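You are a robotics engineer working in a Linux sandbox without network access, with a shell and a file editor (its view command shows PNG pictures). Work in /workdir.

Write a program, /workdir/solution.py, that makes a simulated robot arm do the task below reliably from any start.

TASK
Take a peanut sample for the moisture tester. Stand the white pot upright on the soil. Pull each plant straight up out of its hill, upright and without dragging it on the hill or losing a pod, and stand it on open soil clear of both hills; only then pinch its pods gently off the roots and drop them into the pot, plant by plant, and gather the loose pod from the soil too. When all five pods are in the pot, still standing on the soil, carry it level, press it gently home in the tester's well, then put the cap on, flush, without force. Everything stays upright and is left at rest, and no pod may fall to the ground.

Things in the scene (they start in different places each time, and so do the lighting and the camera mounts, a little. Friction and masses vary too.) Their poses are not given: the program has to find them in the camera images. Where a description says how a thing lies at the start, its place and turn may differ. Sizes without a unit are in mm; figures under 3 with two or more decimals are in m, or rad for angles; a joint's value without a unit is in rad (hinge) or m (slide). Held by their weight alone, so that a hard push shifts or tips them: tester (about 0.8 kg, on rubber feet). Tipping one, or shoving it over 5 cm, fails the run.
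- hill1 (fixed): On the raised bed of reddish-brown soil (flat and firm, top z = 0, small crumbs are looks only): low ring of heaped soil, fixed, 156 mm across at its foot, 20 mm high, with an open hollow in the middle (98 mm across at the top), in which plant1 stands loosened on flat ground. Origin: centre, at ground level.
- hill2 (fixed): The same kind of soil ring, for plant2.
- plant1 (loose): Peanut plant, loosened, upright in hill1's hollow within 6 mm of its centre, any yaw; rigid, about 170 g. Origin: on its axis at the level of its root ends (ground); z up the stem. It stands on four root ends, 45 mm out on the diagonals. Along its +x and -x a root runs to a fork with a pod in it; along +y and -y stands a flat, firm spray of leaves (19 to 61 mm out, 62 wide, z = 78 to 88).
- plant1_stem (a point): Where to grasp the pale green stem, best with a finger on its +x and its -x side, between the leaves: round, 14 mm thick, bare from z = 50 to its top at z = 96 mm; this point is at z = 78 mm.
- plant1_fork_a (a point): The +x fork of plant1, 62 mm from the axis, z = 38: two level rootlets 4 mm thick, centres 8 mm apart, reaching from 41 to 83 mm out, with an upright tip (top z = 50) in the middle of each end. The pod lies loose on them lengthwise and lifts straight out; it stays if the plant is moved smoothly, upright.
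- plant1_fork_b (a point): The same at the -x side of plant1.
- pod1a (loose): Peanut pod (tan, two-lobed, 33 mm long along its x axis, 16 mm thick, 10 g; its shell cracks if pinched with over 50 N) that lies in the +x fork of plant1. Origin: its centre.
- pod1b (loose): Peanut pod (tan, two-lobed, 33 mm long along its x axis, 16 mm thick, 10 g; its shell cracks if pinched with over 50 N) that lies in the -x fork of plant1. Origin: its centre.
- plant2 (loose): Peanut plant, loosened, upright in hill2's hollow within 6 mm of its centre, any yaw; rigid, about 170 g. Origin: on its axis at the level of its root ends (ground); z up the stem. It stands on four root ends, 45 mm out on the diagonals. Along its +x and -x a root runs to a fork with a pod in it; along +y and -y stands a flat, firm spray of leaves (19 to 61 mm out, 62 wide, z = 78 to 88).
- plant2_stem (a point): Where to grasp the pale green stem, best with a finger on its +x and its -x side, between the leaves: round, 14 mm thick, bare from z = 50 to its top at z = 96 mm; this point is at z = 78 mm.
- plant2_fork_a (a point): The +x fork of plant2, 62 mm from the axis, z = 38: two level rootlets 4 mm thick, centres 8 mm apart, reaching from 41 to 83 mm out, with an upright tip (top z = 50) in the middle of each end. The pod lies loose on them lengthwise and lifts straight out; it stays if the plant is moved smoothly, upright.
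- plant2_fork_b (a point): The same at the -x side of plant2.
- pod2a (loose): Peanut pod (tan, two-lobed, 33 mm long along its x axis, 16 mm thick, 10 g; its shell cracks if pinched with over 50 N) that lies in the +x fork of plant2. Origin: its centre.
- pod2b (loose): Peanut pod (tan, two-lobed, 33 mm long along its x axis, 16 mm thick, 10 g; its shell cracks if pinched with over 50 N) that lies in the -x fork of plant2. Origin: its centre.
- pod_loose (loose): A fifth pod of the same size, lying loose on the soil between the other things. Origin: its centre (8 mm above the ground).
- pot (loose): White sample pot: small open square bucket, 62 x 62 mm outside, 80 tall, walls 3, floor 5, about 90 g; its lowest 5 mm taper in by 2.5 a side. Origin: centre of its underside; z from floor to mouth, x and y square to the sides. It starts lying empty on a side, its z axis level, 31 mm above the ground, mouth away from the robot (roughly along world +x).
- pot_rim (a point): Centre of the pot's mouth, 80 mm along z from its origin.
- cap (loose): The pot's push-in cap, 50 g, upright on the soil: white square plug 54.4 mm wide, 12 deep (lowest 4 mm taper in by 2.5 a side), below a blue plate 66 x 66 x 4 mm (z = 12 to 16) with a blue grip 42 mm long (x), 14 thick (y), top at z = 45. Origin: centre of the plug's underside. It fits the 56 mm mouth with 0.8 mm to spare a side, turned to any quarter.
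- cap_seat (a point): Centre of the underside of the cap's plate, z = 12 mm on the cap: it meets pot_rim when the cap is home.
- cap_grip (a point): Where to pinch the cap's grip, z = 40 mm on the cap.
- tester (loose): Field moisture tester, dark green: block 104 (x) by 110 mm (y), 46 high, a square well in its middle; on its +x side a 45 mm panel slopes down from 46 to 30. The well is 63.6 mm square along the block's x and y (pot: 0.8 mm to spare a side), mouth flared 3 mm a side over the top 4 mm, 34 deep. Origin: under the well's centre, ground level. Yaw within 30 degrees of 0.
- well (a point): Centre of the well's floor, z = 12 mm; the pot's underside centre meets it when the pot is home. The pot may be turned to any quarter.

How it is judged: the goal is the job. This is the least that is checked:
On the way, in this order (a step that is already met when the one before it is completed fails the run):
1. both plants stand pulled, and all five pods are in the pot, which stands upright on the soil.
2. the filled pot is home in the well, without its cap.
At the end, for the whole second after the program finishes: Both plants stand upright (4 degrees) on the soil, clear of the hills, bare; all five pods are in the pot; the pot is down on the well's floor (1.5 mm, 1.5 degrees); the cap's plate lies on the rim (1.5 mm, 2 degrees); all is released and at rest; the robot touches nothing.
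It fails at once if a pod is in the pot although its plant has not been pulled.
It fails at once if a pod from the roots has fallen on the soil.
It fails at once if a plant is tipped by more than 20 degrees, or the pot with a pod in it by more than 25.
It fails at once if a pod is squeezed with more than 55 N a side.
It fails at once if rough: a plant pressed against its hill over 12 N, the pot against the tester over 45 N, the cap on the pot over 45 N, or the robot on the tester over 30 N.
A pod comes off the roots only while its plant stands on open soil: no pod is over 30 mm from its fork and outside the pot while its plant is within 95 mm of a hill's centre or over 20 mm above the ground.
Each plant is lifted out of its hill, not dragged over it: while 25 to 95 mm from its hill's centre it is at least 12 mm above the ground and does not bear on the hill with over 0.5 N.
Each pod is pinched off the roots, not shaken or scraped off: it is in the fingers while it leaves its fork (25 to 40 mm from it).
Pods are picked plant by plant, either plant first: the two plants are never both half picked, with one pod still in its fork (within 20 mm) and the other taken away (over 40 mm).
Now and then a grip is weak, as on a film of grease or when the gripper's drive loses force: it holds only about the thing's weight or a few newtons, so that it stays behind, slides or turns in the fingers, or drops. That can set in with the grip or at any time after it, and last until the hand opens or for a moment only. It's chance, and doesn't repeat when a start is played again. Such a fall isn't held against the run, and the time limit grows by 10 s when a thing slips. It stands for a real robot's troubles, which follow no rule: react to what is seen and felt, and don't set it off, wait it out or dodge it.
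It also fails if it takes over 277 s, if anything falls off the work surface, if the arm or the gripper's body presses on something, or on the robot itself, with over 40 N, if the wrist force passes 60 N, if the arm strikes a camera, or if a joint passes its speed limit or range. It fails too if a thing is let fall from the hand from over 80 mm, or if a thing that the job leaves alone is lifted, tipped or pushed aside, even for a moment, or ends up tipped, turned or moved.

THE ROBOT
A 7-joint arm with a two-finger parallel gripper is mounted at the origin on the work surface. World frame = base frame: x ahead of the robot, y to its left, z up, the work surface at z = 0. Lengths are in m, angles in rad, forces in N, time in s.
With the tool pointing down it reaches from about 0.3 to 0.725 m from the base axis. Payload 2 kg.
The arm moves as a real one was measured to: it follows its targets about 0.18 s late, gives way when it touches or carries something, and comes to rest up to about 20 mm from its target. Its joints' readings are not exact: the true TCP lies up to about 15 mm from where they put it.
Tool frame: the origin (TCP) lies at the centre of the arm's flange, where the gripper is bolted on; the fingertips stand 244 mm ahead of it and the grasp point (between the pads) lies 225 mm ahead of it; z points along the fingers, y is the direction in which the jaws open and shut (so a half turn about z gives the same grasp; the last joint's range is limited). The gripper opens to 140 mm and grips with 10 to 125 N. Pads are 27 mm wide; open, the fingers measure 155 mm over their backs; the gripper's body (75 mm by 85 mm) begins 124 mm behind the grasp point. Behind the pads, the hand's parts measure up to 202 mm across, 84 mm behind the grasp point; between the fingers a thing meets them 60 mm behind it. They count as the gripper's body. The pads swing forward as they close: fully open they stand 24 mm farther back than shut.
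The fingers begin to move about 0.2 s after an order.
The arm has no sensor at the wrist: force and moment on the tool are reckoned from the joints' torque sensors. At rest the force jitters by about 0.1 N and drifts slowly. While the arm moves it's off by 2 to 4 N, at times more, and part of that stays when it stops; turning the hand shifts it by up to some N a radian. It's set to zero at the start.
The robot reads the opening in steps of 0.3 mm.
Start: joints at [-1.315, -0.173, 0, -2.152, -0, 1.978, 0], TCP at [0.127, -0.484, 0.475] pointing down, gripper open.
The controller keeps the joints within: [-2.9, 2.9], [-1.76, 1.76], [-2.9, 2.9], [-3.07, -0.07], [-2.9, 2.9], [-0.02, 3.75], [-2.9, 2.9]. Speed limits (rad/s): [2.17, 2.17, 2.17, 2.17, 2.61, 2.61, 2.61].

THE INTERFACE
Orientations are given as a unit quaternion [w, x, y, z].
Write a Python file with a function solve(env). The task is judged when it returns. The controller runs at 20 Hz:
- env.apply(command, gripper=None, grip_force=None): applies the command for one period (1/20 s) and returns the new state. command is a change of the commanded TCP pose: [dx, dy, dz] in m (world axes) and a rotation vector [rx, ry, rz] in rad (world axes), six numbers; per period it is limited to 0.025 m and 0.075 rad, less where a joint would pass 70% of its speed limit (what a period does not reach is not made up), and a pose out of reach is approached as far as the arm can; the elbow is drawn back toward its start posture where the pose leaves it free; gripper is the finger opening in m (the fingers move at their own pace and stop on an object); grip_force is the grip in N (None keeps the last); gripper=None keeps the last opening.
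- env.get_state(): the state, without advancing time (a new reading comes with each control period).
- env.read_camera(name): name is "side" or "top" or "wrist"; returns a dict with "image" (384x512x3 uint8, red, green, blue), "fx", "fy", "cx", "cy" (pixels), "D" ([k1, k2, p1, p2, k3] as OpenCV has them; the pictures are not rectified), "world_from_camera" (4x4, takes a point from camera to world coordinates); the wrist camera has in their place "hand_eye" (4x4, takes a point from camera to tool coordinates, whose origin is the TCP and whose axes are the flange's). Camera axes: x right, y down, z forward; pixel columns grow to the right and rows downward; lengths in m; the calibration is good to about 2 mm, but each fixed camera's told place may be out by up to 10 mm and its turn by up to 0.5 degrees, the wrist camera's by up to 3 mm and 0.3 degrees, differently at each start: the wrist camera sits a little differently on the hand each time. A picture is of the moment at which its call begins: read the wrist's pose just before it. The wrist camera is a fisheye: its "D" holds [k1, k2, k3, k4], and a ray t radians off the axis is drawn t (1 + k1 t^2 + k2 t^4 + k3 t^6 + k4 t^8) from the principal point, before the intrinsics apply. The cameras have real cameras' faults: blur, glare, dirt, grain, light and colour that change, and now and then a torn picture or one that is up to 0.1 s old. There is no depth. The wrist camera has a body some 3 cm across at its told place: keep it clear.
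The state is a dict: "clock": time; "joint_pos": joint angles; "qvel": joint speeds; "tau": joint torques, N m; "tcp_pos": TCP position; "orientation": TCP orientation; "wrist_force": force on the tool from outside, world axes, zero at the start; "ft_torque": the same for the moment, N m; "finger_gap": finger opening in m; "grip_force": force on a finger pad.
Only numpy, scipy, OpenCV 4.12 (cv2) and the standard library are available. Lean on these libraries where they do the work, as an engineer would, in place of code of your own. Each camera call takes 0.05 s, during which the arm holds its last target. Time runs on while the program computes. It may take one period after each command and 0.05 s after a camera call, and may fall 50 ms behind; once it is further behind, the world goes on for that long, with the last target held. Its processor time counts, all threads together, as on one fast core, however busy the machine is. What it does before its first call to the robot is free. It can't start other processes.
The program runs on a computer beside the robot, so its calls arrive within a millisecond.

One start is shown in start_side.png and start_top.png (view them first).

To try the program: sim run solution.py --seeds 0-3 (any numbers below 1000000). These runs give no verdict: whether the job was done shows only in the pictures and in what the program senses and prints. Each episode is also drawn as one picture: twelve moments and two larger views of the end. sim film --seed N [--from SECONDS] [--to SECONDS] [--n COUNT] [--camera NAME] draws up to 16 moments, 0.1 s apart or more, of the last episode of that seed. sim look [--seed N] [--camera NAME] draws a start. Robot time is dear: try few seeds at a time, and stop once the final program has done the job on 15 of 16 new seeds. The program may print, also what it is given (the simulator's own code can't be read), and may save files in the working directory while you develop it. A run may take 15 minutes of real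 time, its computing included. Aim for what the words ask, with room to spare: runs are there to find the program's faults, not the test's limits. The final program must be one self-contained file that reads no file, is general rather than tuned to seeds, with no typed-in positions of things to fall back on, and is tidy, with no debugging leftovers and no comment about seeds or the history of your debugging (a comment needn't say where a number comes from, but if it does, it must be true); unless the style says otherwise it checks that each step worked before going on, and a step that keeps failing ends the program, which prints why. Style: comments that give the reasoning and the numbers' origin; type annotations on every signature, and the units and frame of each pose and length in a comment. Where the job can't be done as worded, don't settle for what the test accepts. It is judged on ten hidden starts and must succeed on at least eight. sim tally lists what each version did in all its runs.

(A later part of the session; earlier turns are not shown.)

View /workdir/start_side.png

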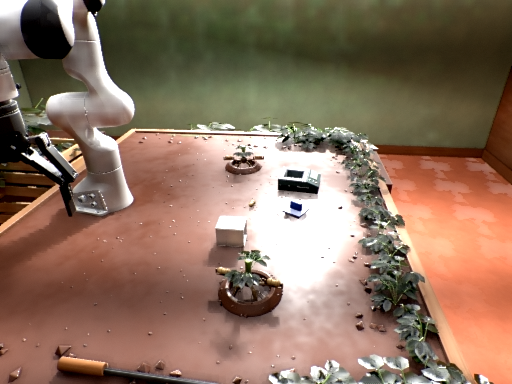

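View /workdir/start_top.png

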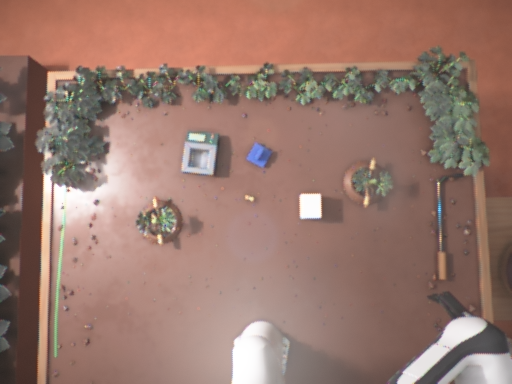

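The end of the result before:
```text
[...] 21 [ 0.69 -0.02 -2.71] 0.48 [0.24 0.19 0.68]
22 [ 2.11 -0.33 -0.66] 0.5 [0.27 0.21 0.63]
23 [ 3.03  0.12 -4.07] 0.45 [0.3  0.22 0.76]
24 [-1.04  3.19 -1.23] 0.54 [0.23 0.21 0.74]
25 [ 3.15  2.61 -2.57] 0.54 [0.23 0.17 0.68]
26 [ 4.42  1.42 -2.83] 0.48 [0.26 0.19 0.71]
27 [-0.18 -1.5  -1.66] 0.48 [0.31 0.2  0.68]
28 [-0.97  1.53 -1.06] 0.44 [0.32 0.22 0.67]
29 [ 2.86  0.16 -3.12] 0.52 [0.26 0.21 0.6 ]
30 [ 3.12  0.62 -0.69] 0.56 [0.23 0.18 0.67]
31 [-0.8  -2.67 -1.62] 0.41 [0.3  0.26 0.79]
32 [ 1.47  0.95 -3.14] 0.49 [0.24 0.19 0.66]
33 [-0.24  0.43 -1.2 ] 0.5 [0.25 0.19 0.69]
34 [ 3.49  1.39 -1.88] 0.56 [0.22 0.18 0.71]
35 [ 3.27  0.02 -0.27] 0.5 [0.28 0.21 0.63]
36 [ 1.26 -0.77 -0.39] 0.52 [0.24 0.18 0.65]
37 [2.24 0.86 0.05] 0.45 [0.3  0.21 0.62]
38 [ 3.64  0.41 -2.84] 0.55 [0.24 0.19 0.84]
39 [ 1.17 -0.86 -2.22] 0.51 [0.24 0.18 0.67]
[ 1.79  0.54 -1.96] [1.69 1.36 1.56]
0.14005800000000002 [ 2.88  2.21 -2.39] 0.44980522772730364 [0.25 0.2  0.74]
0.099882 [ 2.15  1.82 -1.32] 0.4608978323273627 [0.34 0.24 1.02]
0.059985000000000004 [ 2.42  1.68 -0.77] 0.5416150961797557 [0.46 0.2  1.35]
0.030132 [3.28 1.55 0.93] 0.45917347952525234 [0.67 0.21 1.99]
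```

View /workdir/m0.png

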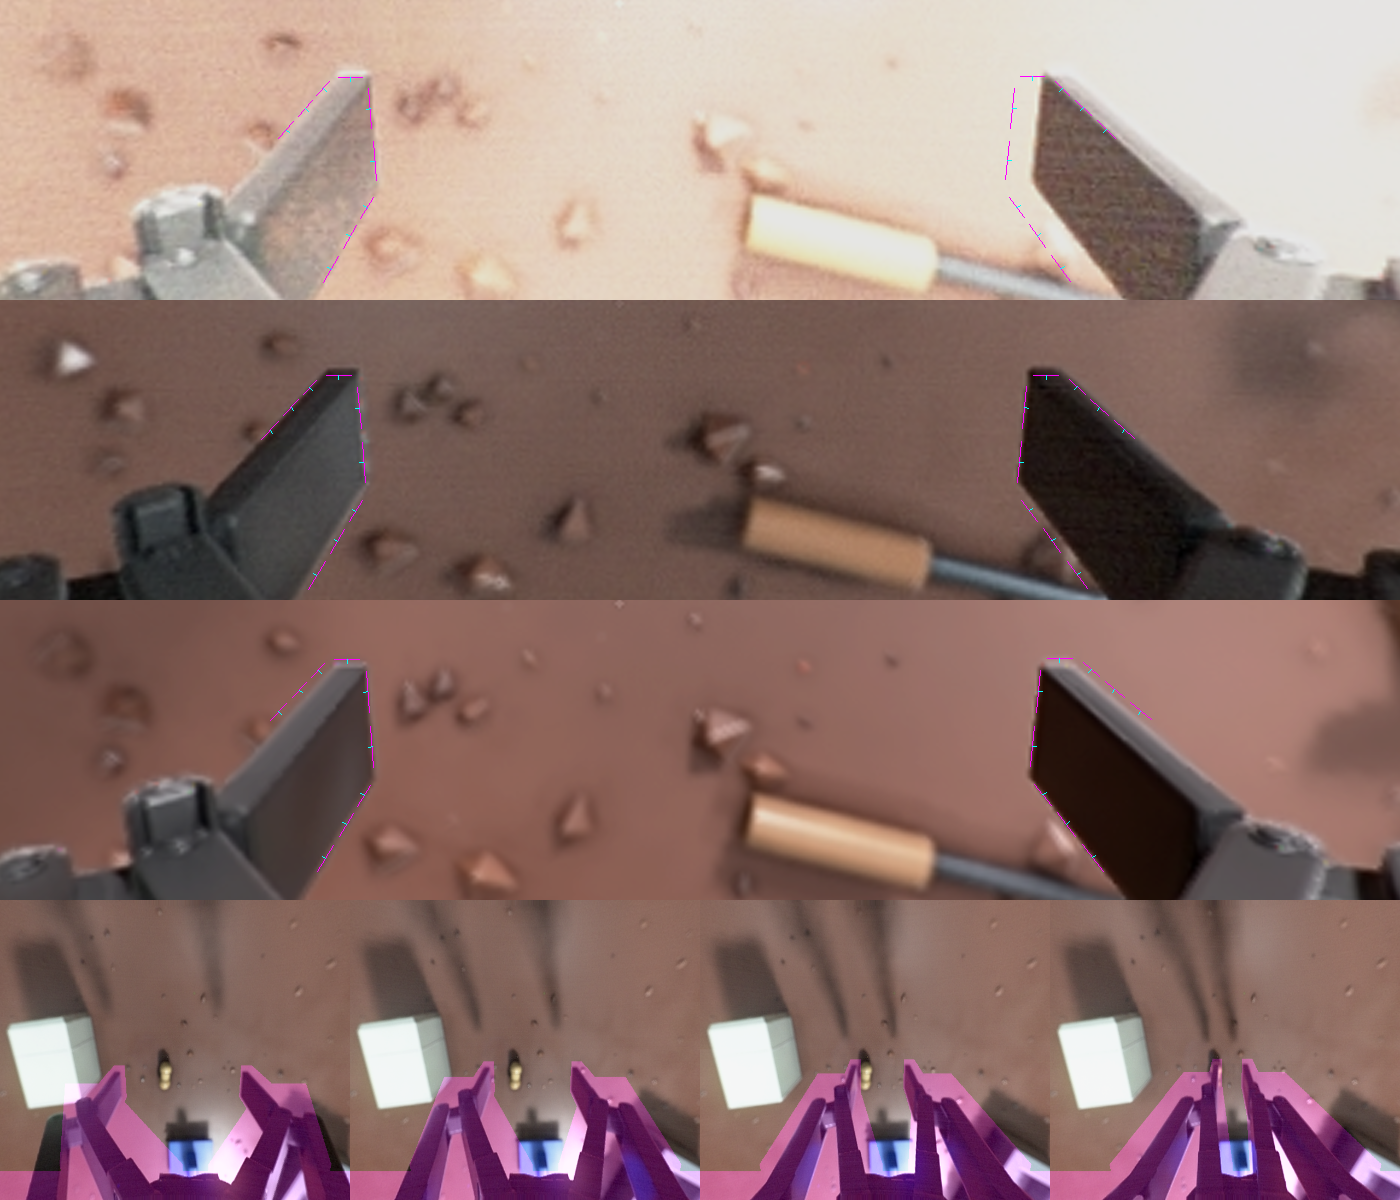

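```bash
cd /workdir; python3 - <<'E'
import re
s=open('dev/vis.py').read()
s=s.replace("def tip_z(gap): return 0.244-0.024*(gap/.14)**2.3","def tip_z(gap): return 0.144+np.sqrt(.1**2-(gap/2-.005)**2)")
s=s.replace("c=np.array([(-.0135,o,t-.035),(-.0135,o,t),(-.0135,i,t),(.0135,i,t),(.0135,i,t-.04)])[::s]\n        for a,b in zip(c,c[1:]): e+=line(a,b,ANY,.012)",
"c=np.array([(-.0135,o,t),(-.0135,i,t),(.0135,i,t),(.0135,i,t-.04)])[::s]\n        for a,b in zip(c,c[1:]): e+=line(a,b,DARK,.009)\n        e+=line((-.0135,i,t),(-.0135,i,t-.03),ANY,.015)")
open('dev/vis.py','w').write(s)
E
sed -i 's/; print(s,out\[-1\],round(q,2),sd\[:3\]\*1e3)//; s/^print(np.mean/print(np.array(out).T);print(np.mean/' dev/a3.py; python3 dev/a3.py
cat > dev/a4.py <<'E'
import sys,time; sys.path.insert(0,'dev')
from vis import *; from mos import *; import pickle,kin
np.set_printoptions(precision=2,suppress=True,linewidth=150)
INIT={0:dict(pot=(.478,-.149,.1),plantA=(.5466,-.3619,.6),cap=(.62,-.009,-.3),pod=(.463,.017,1.3),plantB=(.6,.229,-.5),tester=(.4506,.3548,.4)),
1:dict(pot=(.457,-.131,.1),plantA=(.548,-.356,-.5),cap=(.599,.034,0),pod=(.488,-.002,0),tester=(.646,.2096,-.5),plantB=(.413,.38,-1))}
SH=dict(pot=pot_shape,plantA=plant_shape,plantB=plant_shape,cap=cap_shape,pod=pod_shape,tester=tester_shape)
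ims=[];lab=[];obs={}
for seed in (0,1):
    sh=pickle.load(open(f'data/e1_{seed}.pkl','rb'))['shots']; c=sh[0][2]; HE=c['hand_eye']
    im,val=rectify(c,[sh[2][2]['image'],sh[3][2]['image']]); v=View(im,WRIST_K,HE,val)
    T,sc=search([v],pads_shape,np.eye(4),.005,0,.001,blur=1.5); T,q,sd,m,_=refine([v],pads_shape,T,[.003,.003,.003,0,0,0]); HE=inv(T)@HE; print(T[:3,3]*1e3); obs[seed]=dict(HE=HE,o=[])
    for i in range(2,len(sh),2):
        tag,s,c=sh[i]
        if tag=='grip': continue
        im,val=rectify(c,[c['image'],sh[i+1][2]['image']]); v=View(im,WRIST_K,kin.fk(s['joint_pos'])[0]@HE,val*hand_mask(WRIST_K,HE,.14))
        for k,(x,y,a) in INIT[seed].items():
            T=pose((x,y,0),a)
            if k=='pot': T=pose((x-.04,y,.031),a,np.pi/2)
            u=v.project(T[:3,3])
            if not(70<u[0]<570 and 50<u[1]<330): continue
            t0=time.time(); T,sc=search([v],SH[k],T,.024,.35,.003); T,q,sd,m,seen=refine([v],SH[k],T,[.01,.01,.01,0,0,.1])
            print(seed,i,tag,k,T[:3,3]*1e3,round(np.degrees(np.arctan2(-T[0,1],T[1,1])),1),'sc %.2f q %.2f seen %.2f'%(sc,q,seen),sd[:3]*1e3,'%.2f'%(time.time()-t0))
            if q>.3 and seen>.8: obs[seed]['o'].append((k,T,s['joint_pos'],m[0],v.T))
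            if k==tag: ims.append(crop(draw(v,SH[k],T,S=2),v.project(T[:3,3]+[0,0,.04])*2,180)); lab.append(f'{seed} {i}')
mosaic(ims,'m0.png',6,lab); pickle.dump(obs,open('data/obs.pkl','wb'))
E
python3 dev/a4.py | sort -s -k1,1 -k4,4
```

View /workdir/m0.png

```text
[[ 0.94 -0.4   1.29 -1.17 -1.52 -3.66 -0.66 -0.32  0.71 -1.55  0.87  1.16 -2.46 -1.06 -0.25 -1.7   0.12 -2.55  0.68 -0.48 -0.74 -1.93  0.07  0.05
  -3.26 -0.46  1.03 -1.05 -1.89  0.57  0.29 -2.49 -0.92 -3.52  0.81  0.76 -1.52 -0.43 -0.04 -2.28]
 [-0.37  2.67 -0.07  0.44  0.23  0.06 -0.69  0.94  1.44 -0.59  2.46 -0.64  1.15 -1.24  0.09  3.49  1.17  0.75  0.11  2.17  0.18  0.07 -0.36 -0.1
   2.71  2.69  1.56 -1.66  1.49 -0.    0.52 -1.84  0.99  0.35  1.25 -0.07 -0.74  0.92  0.3  -0.76]
 [-3.09 -3.12 -1.81 -3.3   0.25 -1.67 -3.82 -2.72 -3.47 -3.28 -1.07 -1.53 -4.65 -3.57 -3.   -4.49 -4.32 -3.85 -4.02 -2.35 -2.97 -3.08 -0.8  -4.76
  -1.65 -2.86 -3.27 -1.35 -1.   -3.13 -0.87 -2.89 -3.5  -1.36 -2.32 -0.43 -0.59 -0.17 -3.76 -2.52]]
[-0.72  0.53 -2.55] [1.34 1.21 1.3 ]
0.14005800000000002 [-0.88  2.54 -2.82] 0.5139524544839185 [0.29 0.17 0.68]
0.099882 [-1.65  2.75 -4.52] 0.4568663539801808 [0.39 0.18 1.13]
0.059985000000000004 [ 1.94  3.94 -2.17] 0.2647450509293971 [0.74 0.3  2.2 ]
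0.030132 [ 2.18  1.87 -1.79] 0.4153006008688192 [0.88 0.27 2.42]
0 2 high cap [605.94 -26.04  10.89] -21.4 sc 0.83 q 0.80 seen 1.00 [2.1  1.18 4.17] 0.13
0 4 pot cap [608.66 -20.17   4.02] -20.1 sc 0.78 q 0.79 seen 0.76 [1.84 1.13 3.04] 0.16
0 14 cap cap [615.02 -19.97  14.94] -21.6 sc 0.81 q 0.72 seen 1.00 [0.62 0.32 2.54] 0.18
0 16 cap cap [616.36 -16.32   5.45] -21.5 sc 0.85 q 0.80 seen 1.00 [0.42 0.22 1.25] 0.18
0 18 pod cap [614.87 -15.95   2.47] -21.8 sc 0.85 q 0.64 seen 1.00 [2.05 0.41 3.22] 0.13
0 30 plantB cap [621.66 -15.17   6.46] -22.1 sc 0.84 q 0.62 seen 1.00 [0.87 1.58 2.64] 0.20
0 32 plantB cap [621.63 -13.94   5.45] -22.2 sc 0.83 q 0.61 seen 1.00 [0.72 1.38 1.89] 0.19
0 2 high plantA [ 526.64 -369.64    4.54] 52.5 sc 0.39 q 0.36 seen 0.65 [2.42 3.73 6.64] 0.19
0 4 pot plantA [ 560.8  -356.57   10.03] 18.5 sc 0.37 q 0.38 seen 0.65 [1.48 1.97 2.81] 0.19
0 6 pot plantA [ 556.33 -345.32    8.67] 27.9 sc 0.31 q 0.28 seen 0.65 [1.03 1.61 1.5 ] 0.19
0 8 plantA plantA [ 538.25 -382.38   -0.36] 34.3 sc 0.43 q 0.26 seen 1.00 [0.78 0.46 3.26] 0.17
0 10 plantA plantA [ 537.04 -375.36    1.58] 39.8 sc 0.42 q 0.31 seen 1.00 [0.53 0.3  1.67] 0.24
0 12 plantA plantA [ 536.28 -373.18    2.01] 39.7 sc 0.41 q 0.34 seen 1.00 [0.29 0.53 1.7 ] 0.24
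0 2 high plantB [585.13 209.12  -9.3 ] -25.2 sc 0.32 q 0.37 seen 0.62 [2.78 5.   5.86] 0.19
0 14 cap plantB [589.03 214.82  -6.49] -21.2 sc 0.44 q 0.23 seen 1.00 [0.72 1.95 2.67] 0.19
0 18 pod plantB [581.01 227.02   0.75] -8.1 sc 0.11 q 0.27 seen 0.18 [3.03 6.84 8.39] 0.18
0 30 plantB plantB [597.7  226.98   5.1 ] -34.5 sc 0.59 q 0.48 seen 1.00 [0.82 0.26 2.5 ] 0.18
0 32 plantB plantB [597.76 229.14   3.23] -34.3 sc 0.62 q 0.55 seen 1.00 [0.43 0.22 1.19] 0.17
0 34 tester plantB [610.63 242.45   0.85] -20.1 sc 0.21 q 0.43 seen 0.35 [4.72 2.88 7.68] 0.23
0 38 tester plantB [575.94 232.84   2.15] -40.7 sc 0.42 q 0.19 seen 0.85 [1.16 0.36 2.1 ] 0.26
0 2 high pod [455.77  -0.56   5.18] 74.8 sc 0.63 q 0.55 seen 1.00 [1.72 2.6  8.91] 0.09
0 4 pot pod [455.76   1.37   9.76] 75.1 sc 0.66 q 0.58 seen 1.00 [1.27 3.06 7.51] 0.10
0 6 pot pod [456.63   6.15   7.12] 76.4 sc 0.65 q 0.57 seen 1.00 [1.2  2.96 5.25] 0.09
0 14 cap pod [460.26  -0.29   6.15] 76.1 sc 0.53 q 0.40 seen 1.00 [1.73 0.56 9.13] 0.08
0 18 pod pod [458.76   3.52  14.48] 75.0 sc 0.79 q 0.71 seen 1.00 [1.54 0.54 7.37] 0.07
0 20 pod pod [458.29   7.78  11.66] 77.4 sc 0.80 q 0.76 seen 1.00 [1.2  0.3  3.52] 0.09
0 30 plantB pod [463.71  -3.37   5.33] 75.0 sc 0.70 q 0.38 seen 1.00 [1.21 5.   8.19] 0.08
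0 32 plantB pod [463.72  -3.58   3.63] 75.2 sc 0.68 q 0.34 seen 1.00 [1.29 5.61 7.81] 0.08
0 2 high pot [ 427.3  -168.87   48.61] 5.5 sc 0.80 q 0.67 seen 1.00 [0.85 0.48 2.74] 0.24
0 4 pot pot [ 429.63 -165.64   42.93] 5.7 sc 0.78 q 0.63 seen 1.00 [0.55 0.39 1.54] 0.26
0 6 pot pot [ 431.36 -163.11   36.42] 6.1 sc 0.76 q 0.64 seen 1.00 [0.41 0.31 0.85] 0.26
0 8 plantA pot [ 433.36 -167.06   23.72] 5.9 sc 0.12 q 0.12 seen 1.00 [0.91 2.85 6.01] 0.28
0 18 pod pot [ 433.57 -161.64   43.4 ] 5.7 sc 0.64 q 0.60 seen 0.83 [0.56 0.97 1.54] 0.25
0 20 pod pot [ 434.87 -156.34   37.66] 4.3 sc 0.47 q 0.57 seen 0.58 [0.48 0.69 0.75] 0.27
0 30 plantB tester [432.93 336.97 -11.6 ] 25.3 sc 0.45 q 0.38 seen 0.88 [0.4  0.73 1.73] 0.21
0 32 plantB tester [431.25 335.98  -4.05] 25.7 sc 0.36 q 0.37 seen 0.70 [0.31 0.91 2.64] 0.24
0 34 tester tester [435.05 337.93   0.85] 25.2 sc 0.71 q 0.50 seen 1.00 [0.38 0.29 1.15] 0.22
0 36 tester tester [433.07 341.08   0.23] 25.3 sc 0.71 q 0.51 seen 1.00 [0.28 0.22 0.63] 0.29
0 38 tester tester [432.79 342.12  -3.54] 25.3 sc 0.57 q 0.41 seen 0.95 [0.24 0.26 0.79] 0.20
1 2 high cap [611.44   5.74  -7.35] 1.7 sc 0.64 q 0.71 seen 0.95 [2.34 1.47 4.71] 0.12
1 4 pot cap [608.59   8.19   1.35] 1.4 sc 0.35 q 0.83 seen 0.33 [4.54 2.6  8.56] 0.13
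1 14 cap cap [614.17   7.88   5.16] 1.1 sc 0.84 q 0.76 seen 1.00 [0.72 0.33 2.5 ] 0.18
1 16 cap cap [615.64   9.99  -2.98] 1.6 sc 0.84 q 0.60 seen 1.00 [0.67 0.38 1.77] 0.17
1 18 pod cap [615.05   8.65  -3.04] 1.6 sc 0.82 q 0.56 seen 1.00 [1.95 0.46 3.7 ] 0.13
1 30 tester cap [617.78  11.82  11.02] 0.7 sc 0.82 q 0.71 seen 1.00 [0.46 1.17 2.25] 0.18
1 32 tester cap [617.38  15.2    9.91] 0.8 sc 0.84 q 0.68 seen 1.00 [0.34 0.93 1.31] 0.18
1 2 high plantA [ 547.92 -387.2    -2.89] -25.7 sc 0.32 q 0.38 seen 0.65 [2.29 2.97 5.83] 0.19
1 4 pot plantA [ 548.9  -382.96    2.47] -28.0 sc 0.46 q 0.28 seen 1.00 [1.84 2.65 3.8 ] 0.20
1 6 pot plantA [ 556.12 -379.47    0.14] -28.5 sc 0.28 q 0.21 seen 0.44 [1.62 2.9  3.27] 0.21
1 8 plantA plantA [ 553.41 -368.88   -6.34] -11.8 sc 0.44 q 0.22 seen 1.00 [1.6  0.43 5.23] 0.20
1 10 plantA plantA [ 559.36 -370.03    1.91] -12.7 sc 0.43 q 0.24 seen 1.00 [0.94 0.46 2.71] 0.26
1 12 plantA plantA [ 537.66 -379.34   -8.68] -31.8 sc 0.41 q 0.23 seen 1.00 [0.5  0.5  2.41] 0.23
1 36 plantB plantB [429.77 371.53  -1.07] -50.8 sc 0.80 q 0.55 seen 1.00 [0.75 0.27 2.47] 0.21
1 38 plantB plantB [428.46 372.95  -1.81] -50.6 sc 0.76 q 0.56 seen 1.00 [0.61 0.24 1.71] 0.23
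1 2 high pod [497.16 -27.96  -7.3 ] -7.5 sc 0.78 q 0.72 seen 1.00 [2.26 2.11 8.54] 0.07
1 4 pot pod [497.38 -23.71  -5.36] -4.9 sc 0.80 q 0.72 seen 1.00 [2.3  2.13 7.15] 0.08
1 6 pot pod [496.51 -21.04   1.93] 0.2 sc 0.58 q 0.65 seen 0.50 [3.24 2.75 7.73] 0.11
1 14 cap pod [497.95 -31.34  -4.83] -6.6 sc 0.69 q 0.82 seen 1.00 [0.48 0.98 6.6 ] 0.08
1 16 cap pod [497.87 -27.62   2.54] -5.9 sc 0.81 q 0.81 seen 1.00 [0.39 0.78 3.99] 0.09
1 18 pod pod [499.88 -28.65  -3.4 ] -5.9 sc 0.80 q 0.80 seen 1.00 [1.75 0.53 7.11] 0.07
1 20 pod pod [499.3  -24.11   1.28] -5.2 sc 0.78 q 0.61 seen 1.00 [2.01 0.43 4.81] 0.07
1 30 tester pod [501.42 -29.55   5.48] 18.7 sc 0.24 q 0.45 seen 1.00 [1.29 4.49 7.1 ] 0.07
1 2 high pot [ 419.4  -163.87   33.26] 4.9 sc 0.82 q 0.71 seen 1.00 [0.81 0.47 2.75] 0.26
1 4 pot pot [ 420.5  -160.56   32.78] 5.5 sc 0.83 q 0.72 seen 1.00 [0.49 0.38 1.41] 0.26
1 6 pot pot [ 421.11 -157.97   31.79] 5.6 sc 0.79 q 0.75 seen 1.00 [0.34 0.29 0.76] 0.27
1 8 plantA pot [ 418.6  -165.85   34.15] 4.9 sc 0.62 q 0.68 seen 1.00 [0.21 0.82 1.22] 0.24
1 18 pod pot [ 424.04 -160.48   34.71] 5.0 sc 0.81 q 0.68 seen 1.00 [0.4  0.76 1.54] 0.25
1 20 pod pot [ 424.9  -157.06   33.06] 5.6 sc 0.66 q 0.60 seen 0.78 [0.28 0.61 0.61] 0.28
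1 2 high tester [622.49 198.33  -1.46] -29.0 sc 0.20 q 0.45 seen 0.25 [2.76 4.46 5.46] 0.19
1 14 cap tester [645.21 197.94  -4.31] -26.5 sc 0.53 q 0.61 seen 0.57 [0.67 0.71 1.62] 0.20
1 16 cap tester [643.77 202.27  -5.36] -26.9 sc 0.34 q 0.52 seen 0.35 [0.64 1.44 1.72] 0.24
1 18 pod tester [640.64 233.19   0.03] -32.8 sc 0.04 q 0.86 seen 0.03 [6.23 8.63 9.99] 0.19
1 30 tester tester [648.1  198.12  -0.5 ] -27.0 sc 0.78 q 0.65 seen 1.00 [0.4  0.23 1.11] 0.20
1 32 tester tester [646.99 200.72  -0.79] -26.8 sc 0.70 q 0.61 seen 0.93 [0.3  0.18 0.66] 0.20
1 34 tester tester [645.84 202.29  -1.05] -26.5 sc 0.69 q 0.59 seen 0.95 [0.22 0.25 0.64] 0.27
[ 0.2  -0.3  -3.12]
[-0.36  2.64 -2.67]
```

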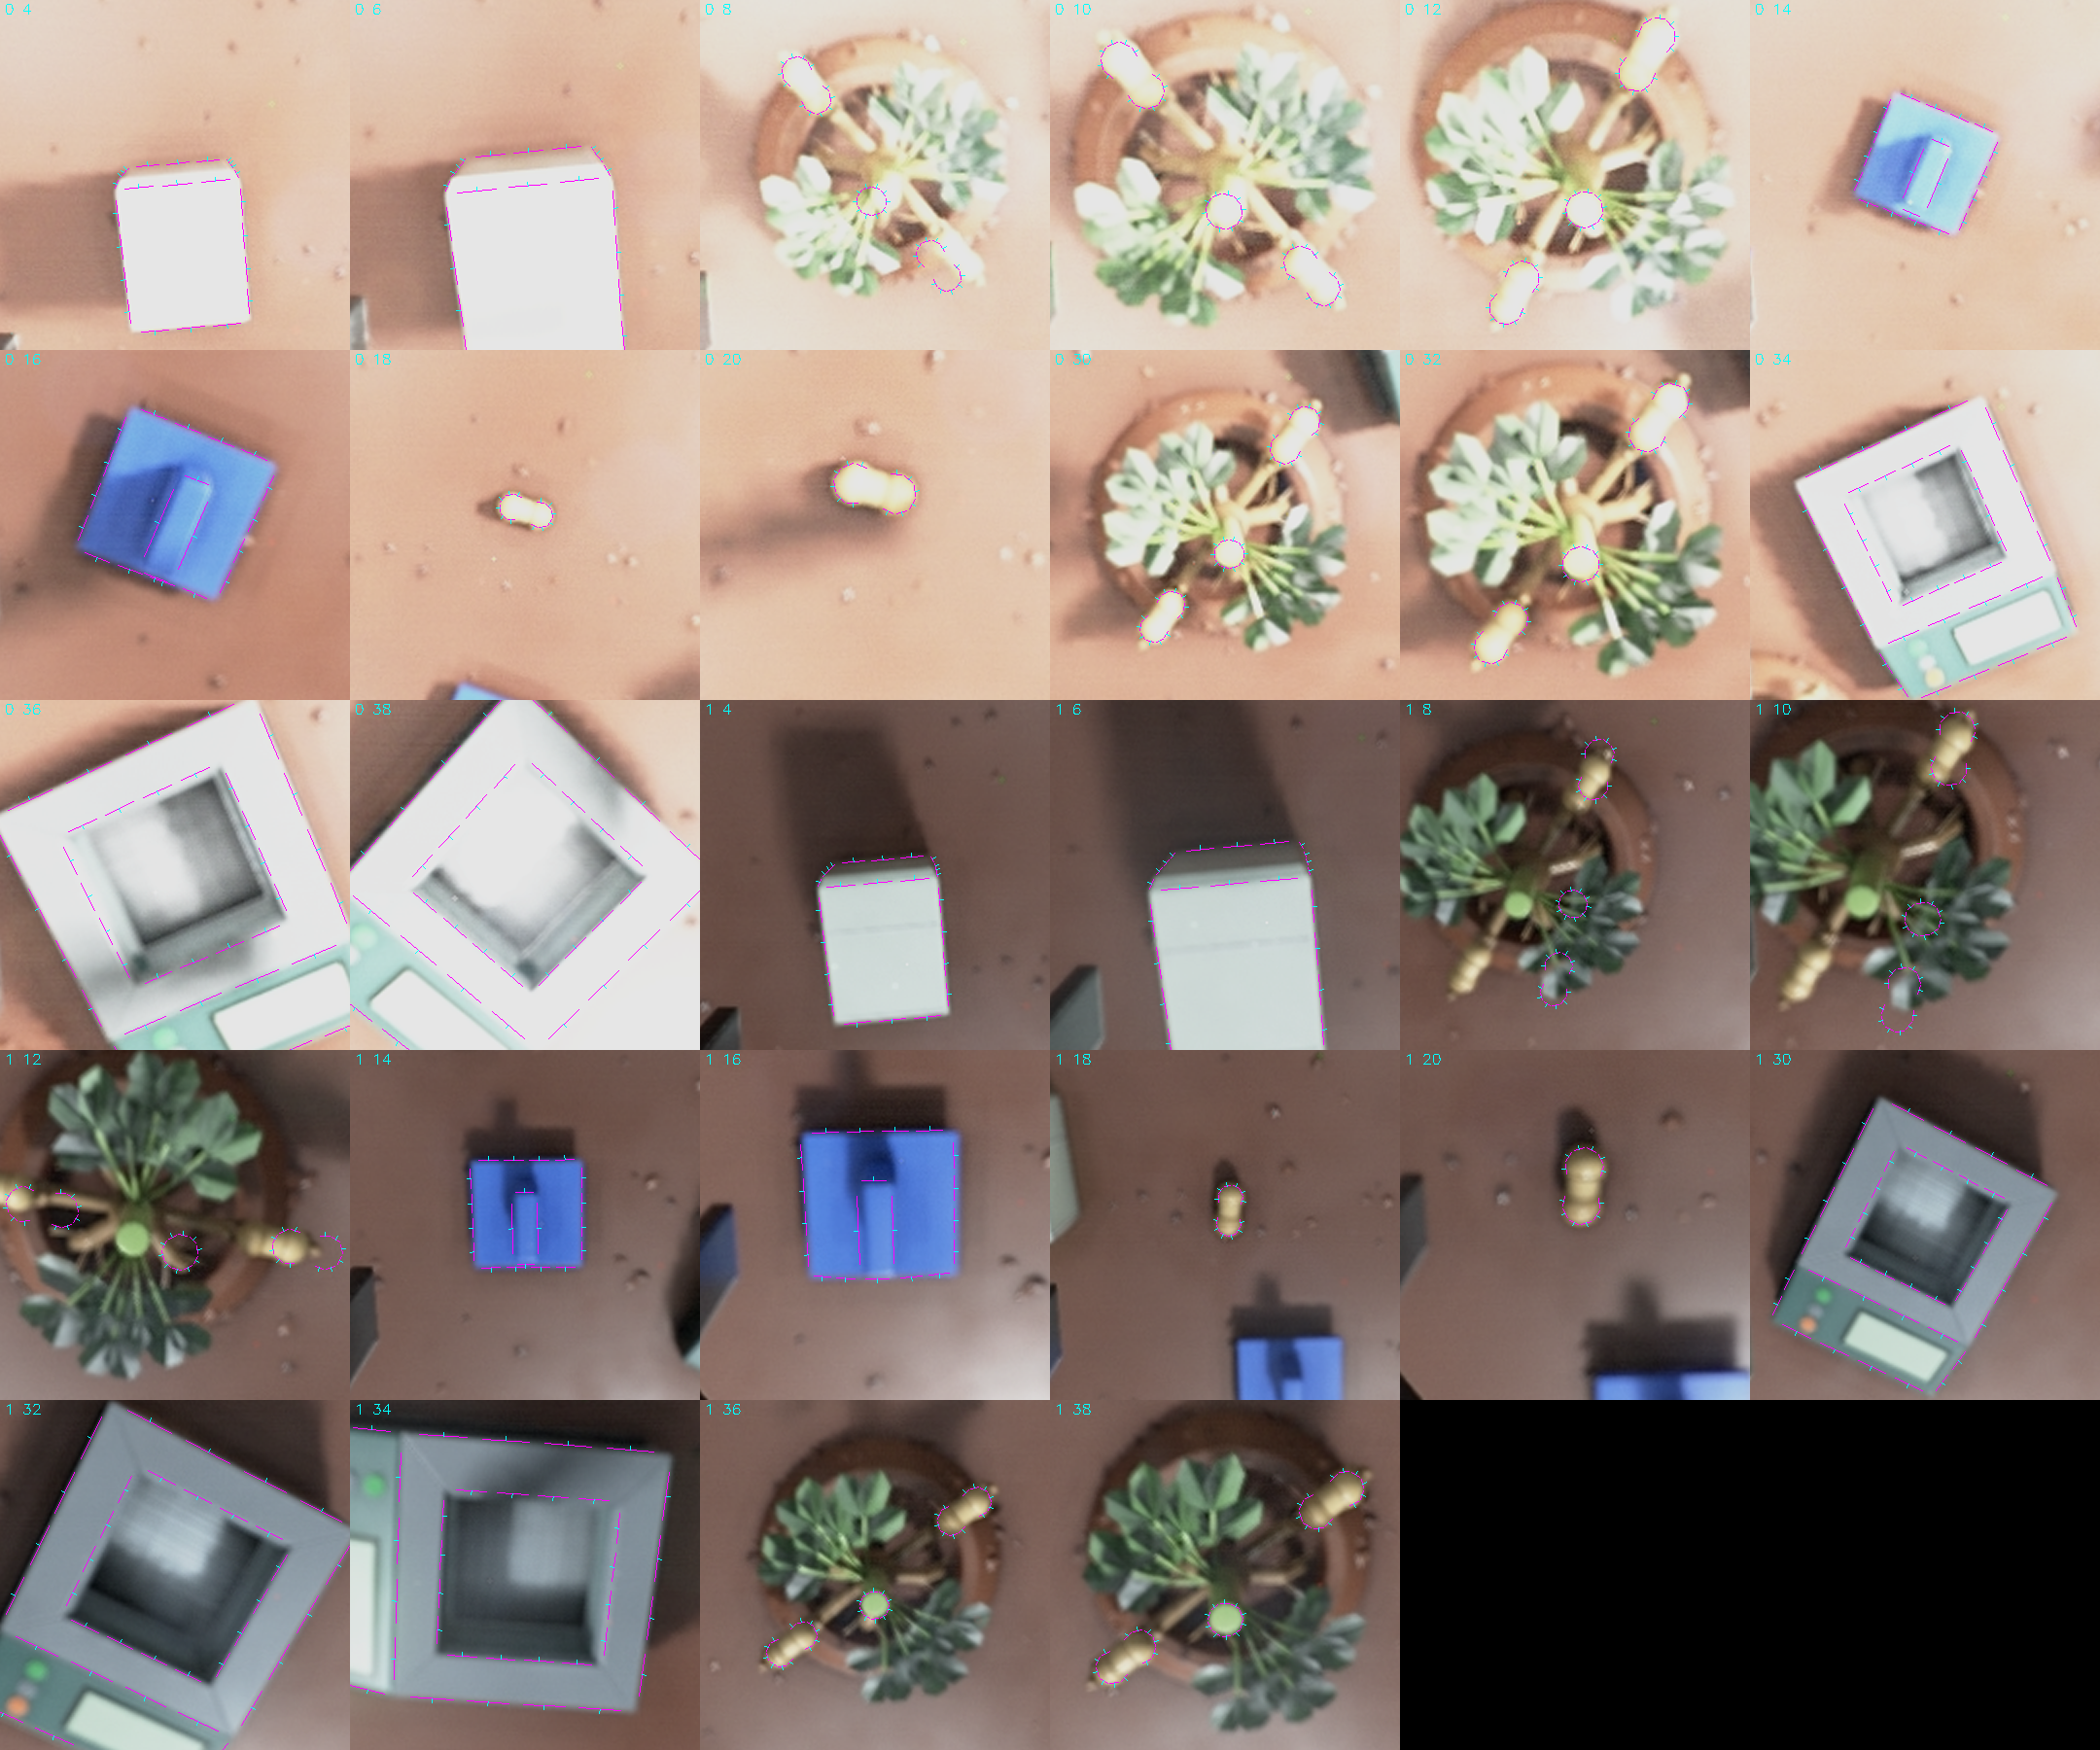

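```bash
cd /workdir; sed -i 's/plantA=(.548,-.356,-.5)/plantA=(.545,-.385,-.5)/; s/plantA=(.5466,-.3619,.6)/plantA=(.537,-.375,.69)/; s/pod=(.488,-.002,0)/pod=(.498,-.025,0)/' dev/a4.py; python3 dev/a4.py | grep -c . ; cat > dev/a5.py <<'E'
import sys,time; sys.path.insert(0,'dev')
from vis import *; import pickle,kin
from scipy.optimize import least_squares
np.set_printoptions(precision=2,suppress=True,linewidth=150)
obs=pickle.load(open('data/obs.pkl','rb'))
for seed in (0,1):
    HE=obs[seed]['HE']; O=[o for o in obs[seed]['o'] if not(o[0].startswith('plant') and np.linalg.norm(o[4][:2,3]-o[1][:2,3])>.14)]; names=sorted({o[0] for o in O}); T0={}
    for o in O: T0[o[0]]=o[1].copy(); T0[o[0]][2,3]=dict(pot=.031,pod=.008).get(o[0],0)
    def per(x):
        H=nudge(HE,x[7:13]); out=[]
        for k,T,q,(P,n,c,wt,_),_ in O:
            i=13+3*names.index(k); Tk=nudge(T0[k],[x[i],x[i+1],0,0,0,x[i+2]]); v=View(None,WRIST_K,kin.fk(q+x[:7])[0]@H,None)
            out.append(((v.project(carry(Tk,P))*n).sum(1)-c)*np.sqrt(wt))
        return out
    sig=np.r_[[.02]*7,[.001]*3,[.003]*3]
    f=lambda x:np.r_[np.concatenate(per(x)),x[:13]/sig]
    r=least_squares(f,np.zeros(13+3*len(names)),loss='soft_l1',f_scale=.7,x_scale=.01)
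    print(seed,'dq mrad',r.x[:7]*1e3,'he',r.x[7:13]*1e3,'rms',np.std(r.fun),np.median(abs(r.fun)))
    print('  sd',np.sqrt(np.diag(inv(r.jac.T@r.jac)))[:13]*1e3)
    for (k,T,q,(P,n,c,wt,_),C),e in zip(O,per(r.x)):
        A=n*np.sqrt(wt)[:,None]; u=np.linalg.lstsq(A,e,rcond=None)[0]; print('   ',k,C[:3,3],'shift px',u,'rest %.2f'%np.std(e-A@u), 'tcp err',(kin.fk(q+r.x[:7])[0]-kin.fk(q)[0])[:3]@[0,0,.225,1]*1e3)
E
python3 dev/a5.py
```

```text
76
0 dq mrad [ -0.   -10.65   2.13  -8.68  21.28  -1.23  -1.41] he [-0.78  0.4   2.34  1.57  0.83  0.19] rms 0.7798688205593941 0.5571177127825329
  sd [20.    4.1   3.78  3.7   2.42  3.09  4.21  0.74  0.77  1.74  2.46  2.26  2.95]
    pot [ 0.36 -0.16  0.53] shift px [-0.06 -0.75] rest 0.60 tcp err [-0.39  7.73  0.53]
    cap [ 0.36 -0.16  0.53] shift px [0.69 0.24] rest 0.33 tcp err [-0.39  7.73  0.53]
    pod [ 0.36 -0.16  0.53] shift px [-0.35 -0.43] rest 0.21 tcp err [-0.39  7.73  0.53]
    pot [ 0.4  -0.16  0.4 ] shift px [-0.01 -0.2 ] rest 0.58 tcp err [-0.93  6.4   1.28]
    pod [ 0.4  -0.16  0.4 ] shift px [-0.31 -0.31] rest 0.22 tcp err [-0.93  6.4   1.28]
    pot [ 0.39 -0.16  0.31] shift px [-0.04  0.06] rest 0.72 tcp err [-1.16  5.11  1.64]
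    pod [ 0.39 -0.16  0.31] shift px [-0.99 -0.57] rest 0.38 tcp err [-1.16  5.11  1.64]
    plantA [ 0.53 -0.44  0.33] shift px [-0.03 -0.06] rest 0.49 tcp err [1.66 6.78 3.04]
    cap [ 0.53 -0.02  0.4 ] shift px [ 0.63 -0.72] rest 0.63 tcp err [-2.62  6.88  2.51]
    pod [ 0.53 -0.02  0.4 ] shift px [-0.14 -0.98] rest 0.36 tcp err [-2.62  6.88  2.51]
    cap [ 0.54 -0.02  0.29] shift px [ 0.76 -1.07] rest 0.44 tcp err [-2.18  5.61  2.85]
    pot [0.38 0.   0.4 ] shift px [0.05 0.69] rest 0.63 tcp err [-3.13  5.81  0.81]
    cap [0.38 0.   0.4 ] shift px [-0.12  2.34] rest 0.69 tcp err [-3.13  5.81  0.81]
    pod [0.38 0.   0.4 ] shift px [-0.62  0.34] rest 0.17 tcp err [-3.13  5.81  0.81]
    pod [0.38 0.   0.26] shift px [0.11 1.07] rest 0.41 tcp err [-2.7   3.47  1.53]
    cap [0.51 0.22 0.4 ] shift px [-0.71 -0.15] rest 0.41 tcp err [-4.94  5.49  2.71]
    pod [0.51 0.22 0.4 ] shift px [1.4  0.09] rest 0.52 tcp err [-4.94  5.49  2.71]
    plantB [0.51 0.22 0.4 ] shift px [0.35 0.11] rest 0.45 tcp err [-4.94  5.49  2.71]
    tester [0.51 0.22 0.4 ] shift px [ 0.79 -0.87] rest 0.76 tcp err [-4.94  5.49  2.71]
    cap [0.52 0.22 0.34] shift px [-0.75 -0.05] rest 0.29 tcp err [-4.53  5.15  2.89]
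    pod [0.52 0.22 0.34] shift px [ 2.12 -0.55] rest 0.54 tcp err [-4.53  5.15  2.89]
    plantB [0.52 0.22 0.34] shift px [-0.36  0.01] rest 0.64 tcp err [-4.53  5.15  2.89]
    tester [0.37 0.35 0.4 ] shift px [0.14 0.23] rest 0.68 tcp err [-6.27  3.35  2.  ]
    tester [0.37 0.34 0.3 ] shift px [-0.58  0.07] rest 0.67 tcp err [-5.16  2.51  2.34]
    tester [0.43 0.27 0.3 ] shift px [-0.26  0.13] rest 0.69 tcp err [-5.16  2.47  2.35]
1 dq mrad [ 0.    2.6   5.48  7.03 18.52 -4.53 -2.04] he [-1.5   0.54 -0.06  1.48 -1.22  0.24] rms 0.6064919392758376 0.3173442251030337
  sd [20.    2.01  2.93  2.53  2.14  2.11  3.98  0.55  0.67  0.82  2.27  1.84  2.96]
    pot [ 0.36 -0.15  0.53] shift px [-0.21 -0.19] rest 0.36 tcp err [3.71 7.54 1.69]
    cap [ 0.36 -0.15  0.53] shift px [0.25 0.49] rest 0.47 tcp err [3.71 7.54 1.69]
    pod [ 0.36 -0.15  0.53] shift px [-0.47 -0.29] rest 0.18 tcp err [3.71 7.54 1.69]
    pot [ 0.37 -0.14  0.4 ] shift px [-0.06  0.02] rest 0.31 tcp err [3.46 6.38 1.62]
    pod [ 0.37 -0.14  0.4 ] shift px [-0.37 -0.06] rest 0.25 tcp err [3.46 6.38 1.62]
    pot [ 0.37 -0.14  0.31] shift px [0.02 0.25] rest 0.31 tcp err [3.39 5.14 1.35]
    pot [ 0.46 -0.36  0.4 ] shift px [ 0.68 -0.29] rest 0.51 tcp err [5.57 6.64 1.22]
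    plantA [ 0.46 -0.36  0.4 ] shift px [-0.01  0.17] rest 0.46 tcp err [5.57 6.64 1.22]
    plantA [ 0.47 -0.36  0.34] shift px [-0.04 -0.08] rest 0.56 tcp err [5.52 6.28 1.12]
    plantA [ 0.52 -0.44  0.33] shift px [0.15 0.06] rest 0.48 tcp err [5.39 6.22 1.36]
    cap [0.51 0.03 0.4 ] shift px [ 0.07 -0.43] rest 0.51 tcp err [0.69 8.16 1.54]
    pod [0.51 0.03 0.4 ] shift px [0.   0.08] rest 0.12 tcp err [0.69 8.16 1.54]
    cap [0.52 0.03 0.29] shift px [ 0.28 -0.03] rest 0.93 tcp err [1.13 7.15 1.24]
    pod [0.52 0.03 0.29] shift px [-0.06 -0.23] rest 0.16 tcp err [1.13 7.15 1.24]
    pot [ 0.41 -0.01  0.4 ] shift px [-0.08  0.04] rest 0.30 tcp err [1.36 7.05 1.51]
    cap [ 0.41 -0.01  0.4 ] shift px [0.41 0.56] rest 0.77 tcp err [1.36 7.05 1.51]
    pod [ 0.41 -0.01  0.4 ] shift px [0.11 0.08] rest 0.20 tcp err [1.36 7.05 1.51]
    pod [ 0.4  -0.01  0.26] shift px [-0.01  0.17] rest 0.51 tcp err [1.9  5.25 1.04]
    cap [0.56 0.2  0.4 ] shift px [-0.47 -0.26] rest 0.50 tcp err [-1.88  8.52  1.45]
    pod [0.56 0.2  0.4 ] shift px [0.44 0.09] rest 0.16 tcp err [-1.88  8.52  1.45]
    tester [0.56 0.2  0.4 ] shift px [-0.01 -0.13] rest 0.48 tcp err [-1.88  8.52  1.45]
    cap [0.56 0.2  0.3 ] shift px [-0.66 -0.32] rest 0.40 tcp err [-1.4   8.06  1.21]
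    tester [0.56 0.2  0.3 ] shift px [ 0.07 -0.08] rest 0.34 tcp err [-1.4   8.06  1.21]
    tester [0.62 0.13 0.3 ] shift px [-0.22 -0.03] rest 0.42 tcp err [-1.44  7.94  1.32]
    plantB [0.33 0.37 0.4 ] shift px [0.09 0.03] rest 0.42 tcp err [-4.36  6.64  1.53]
    plantB [0.33 0.37 0.34] shift px [-0.09  0.05] rest 0.54 tcp err [-3.73  6.31  1.37]
```

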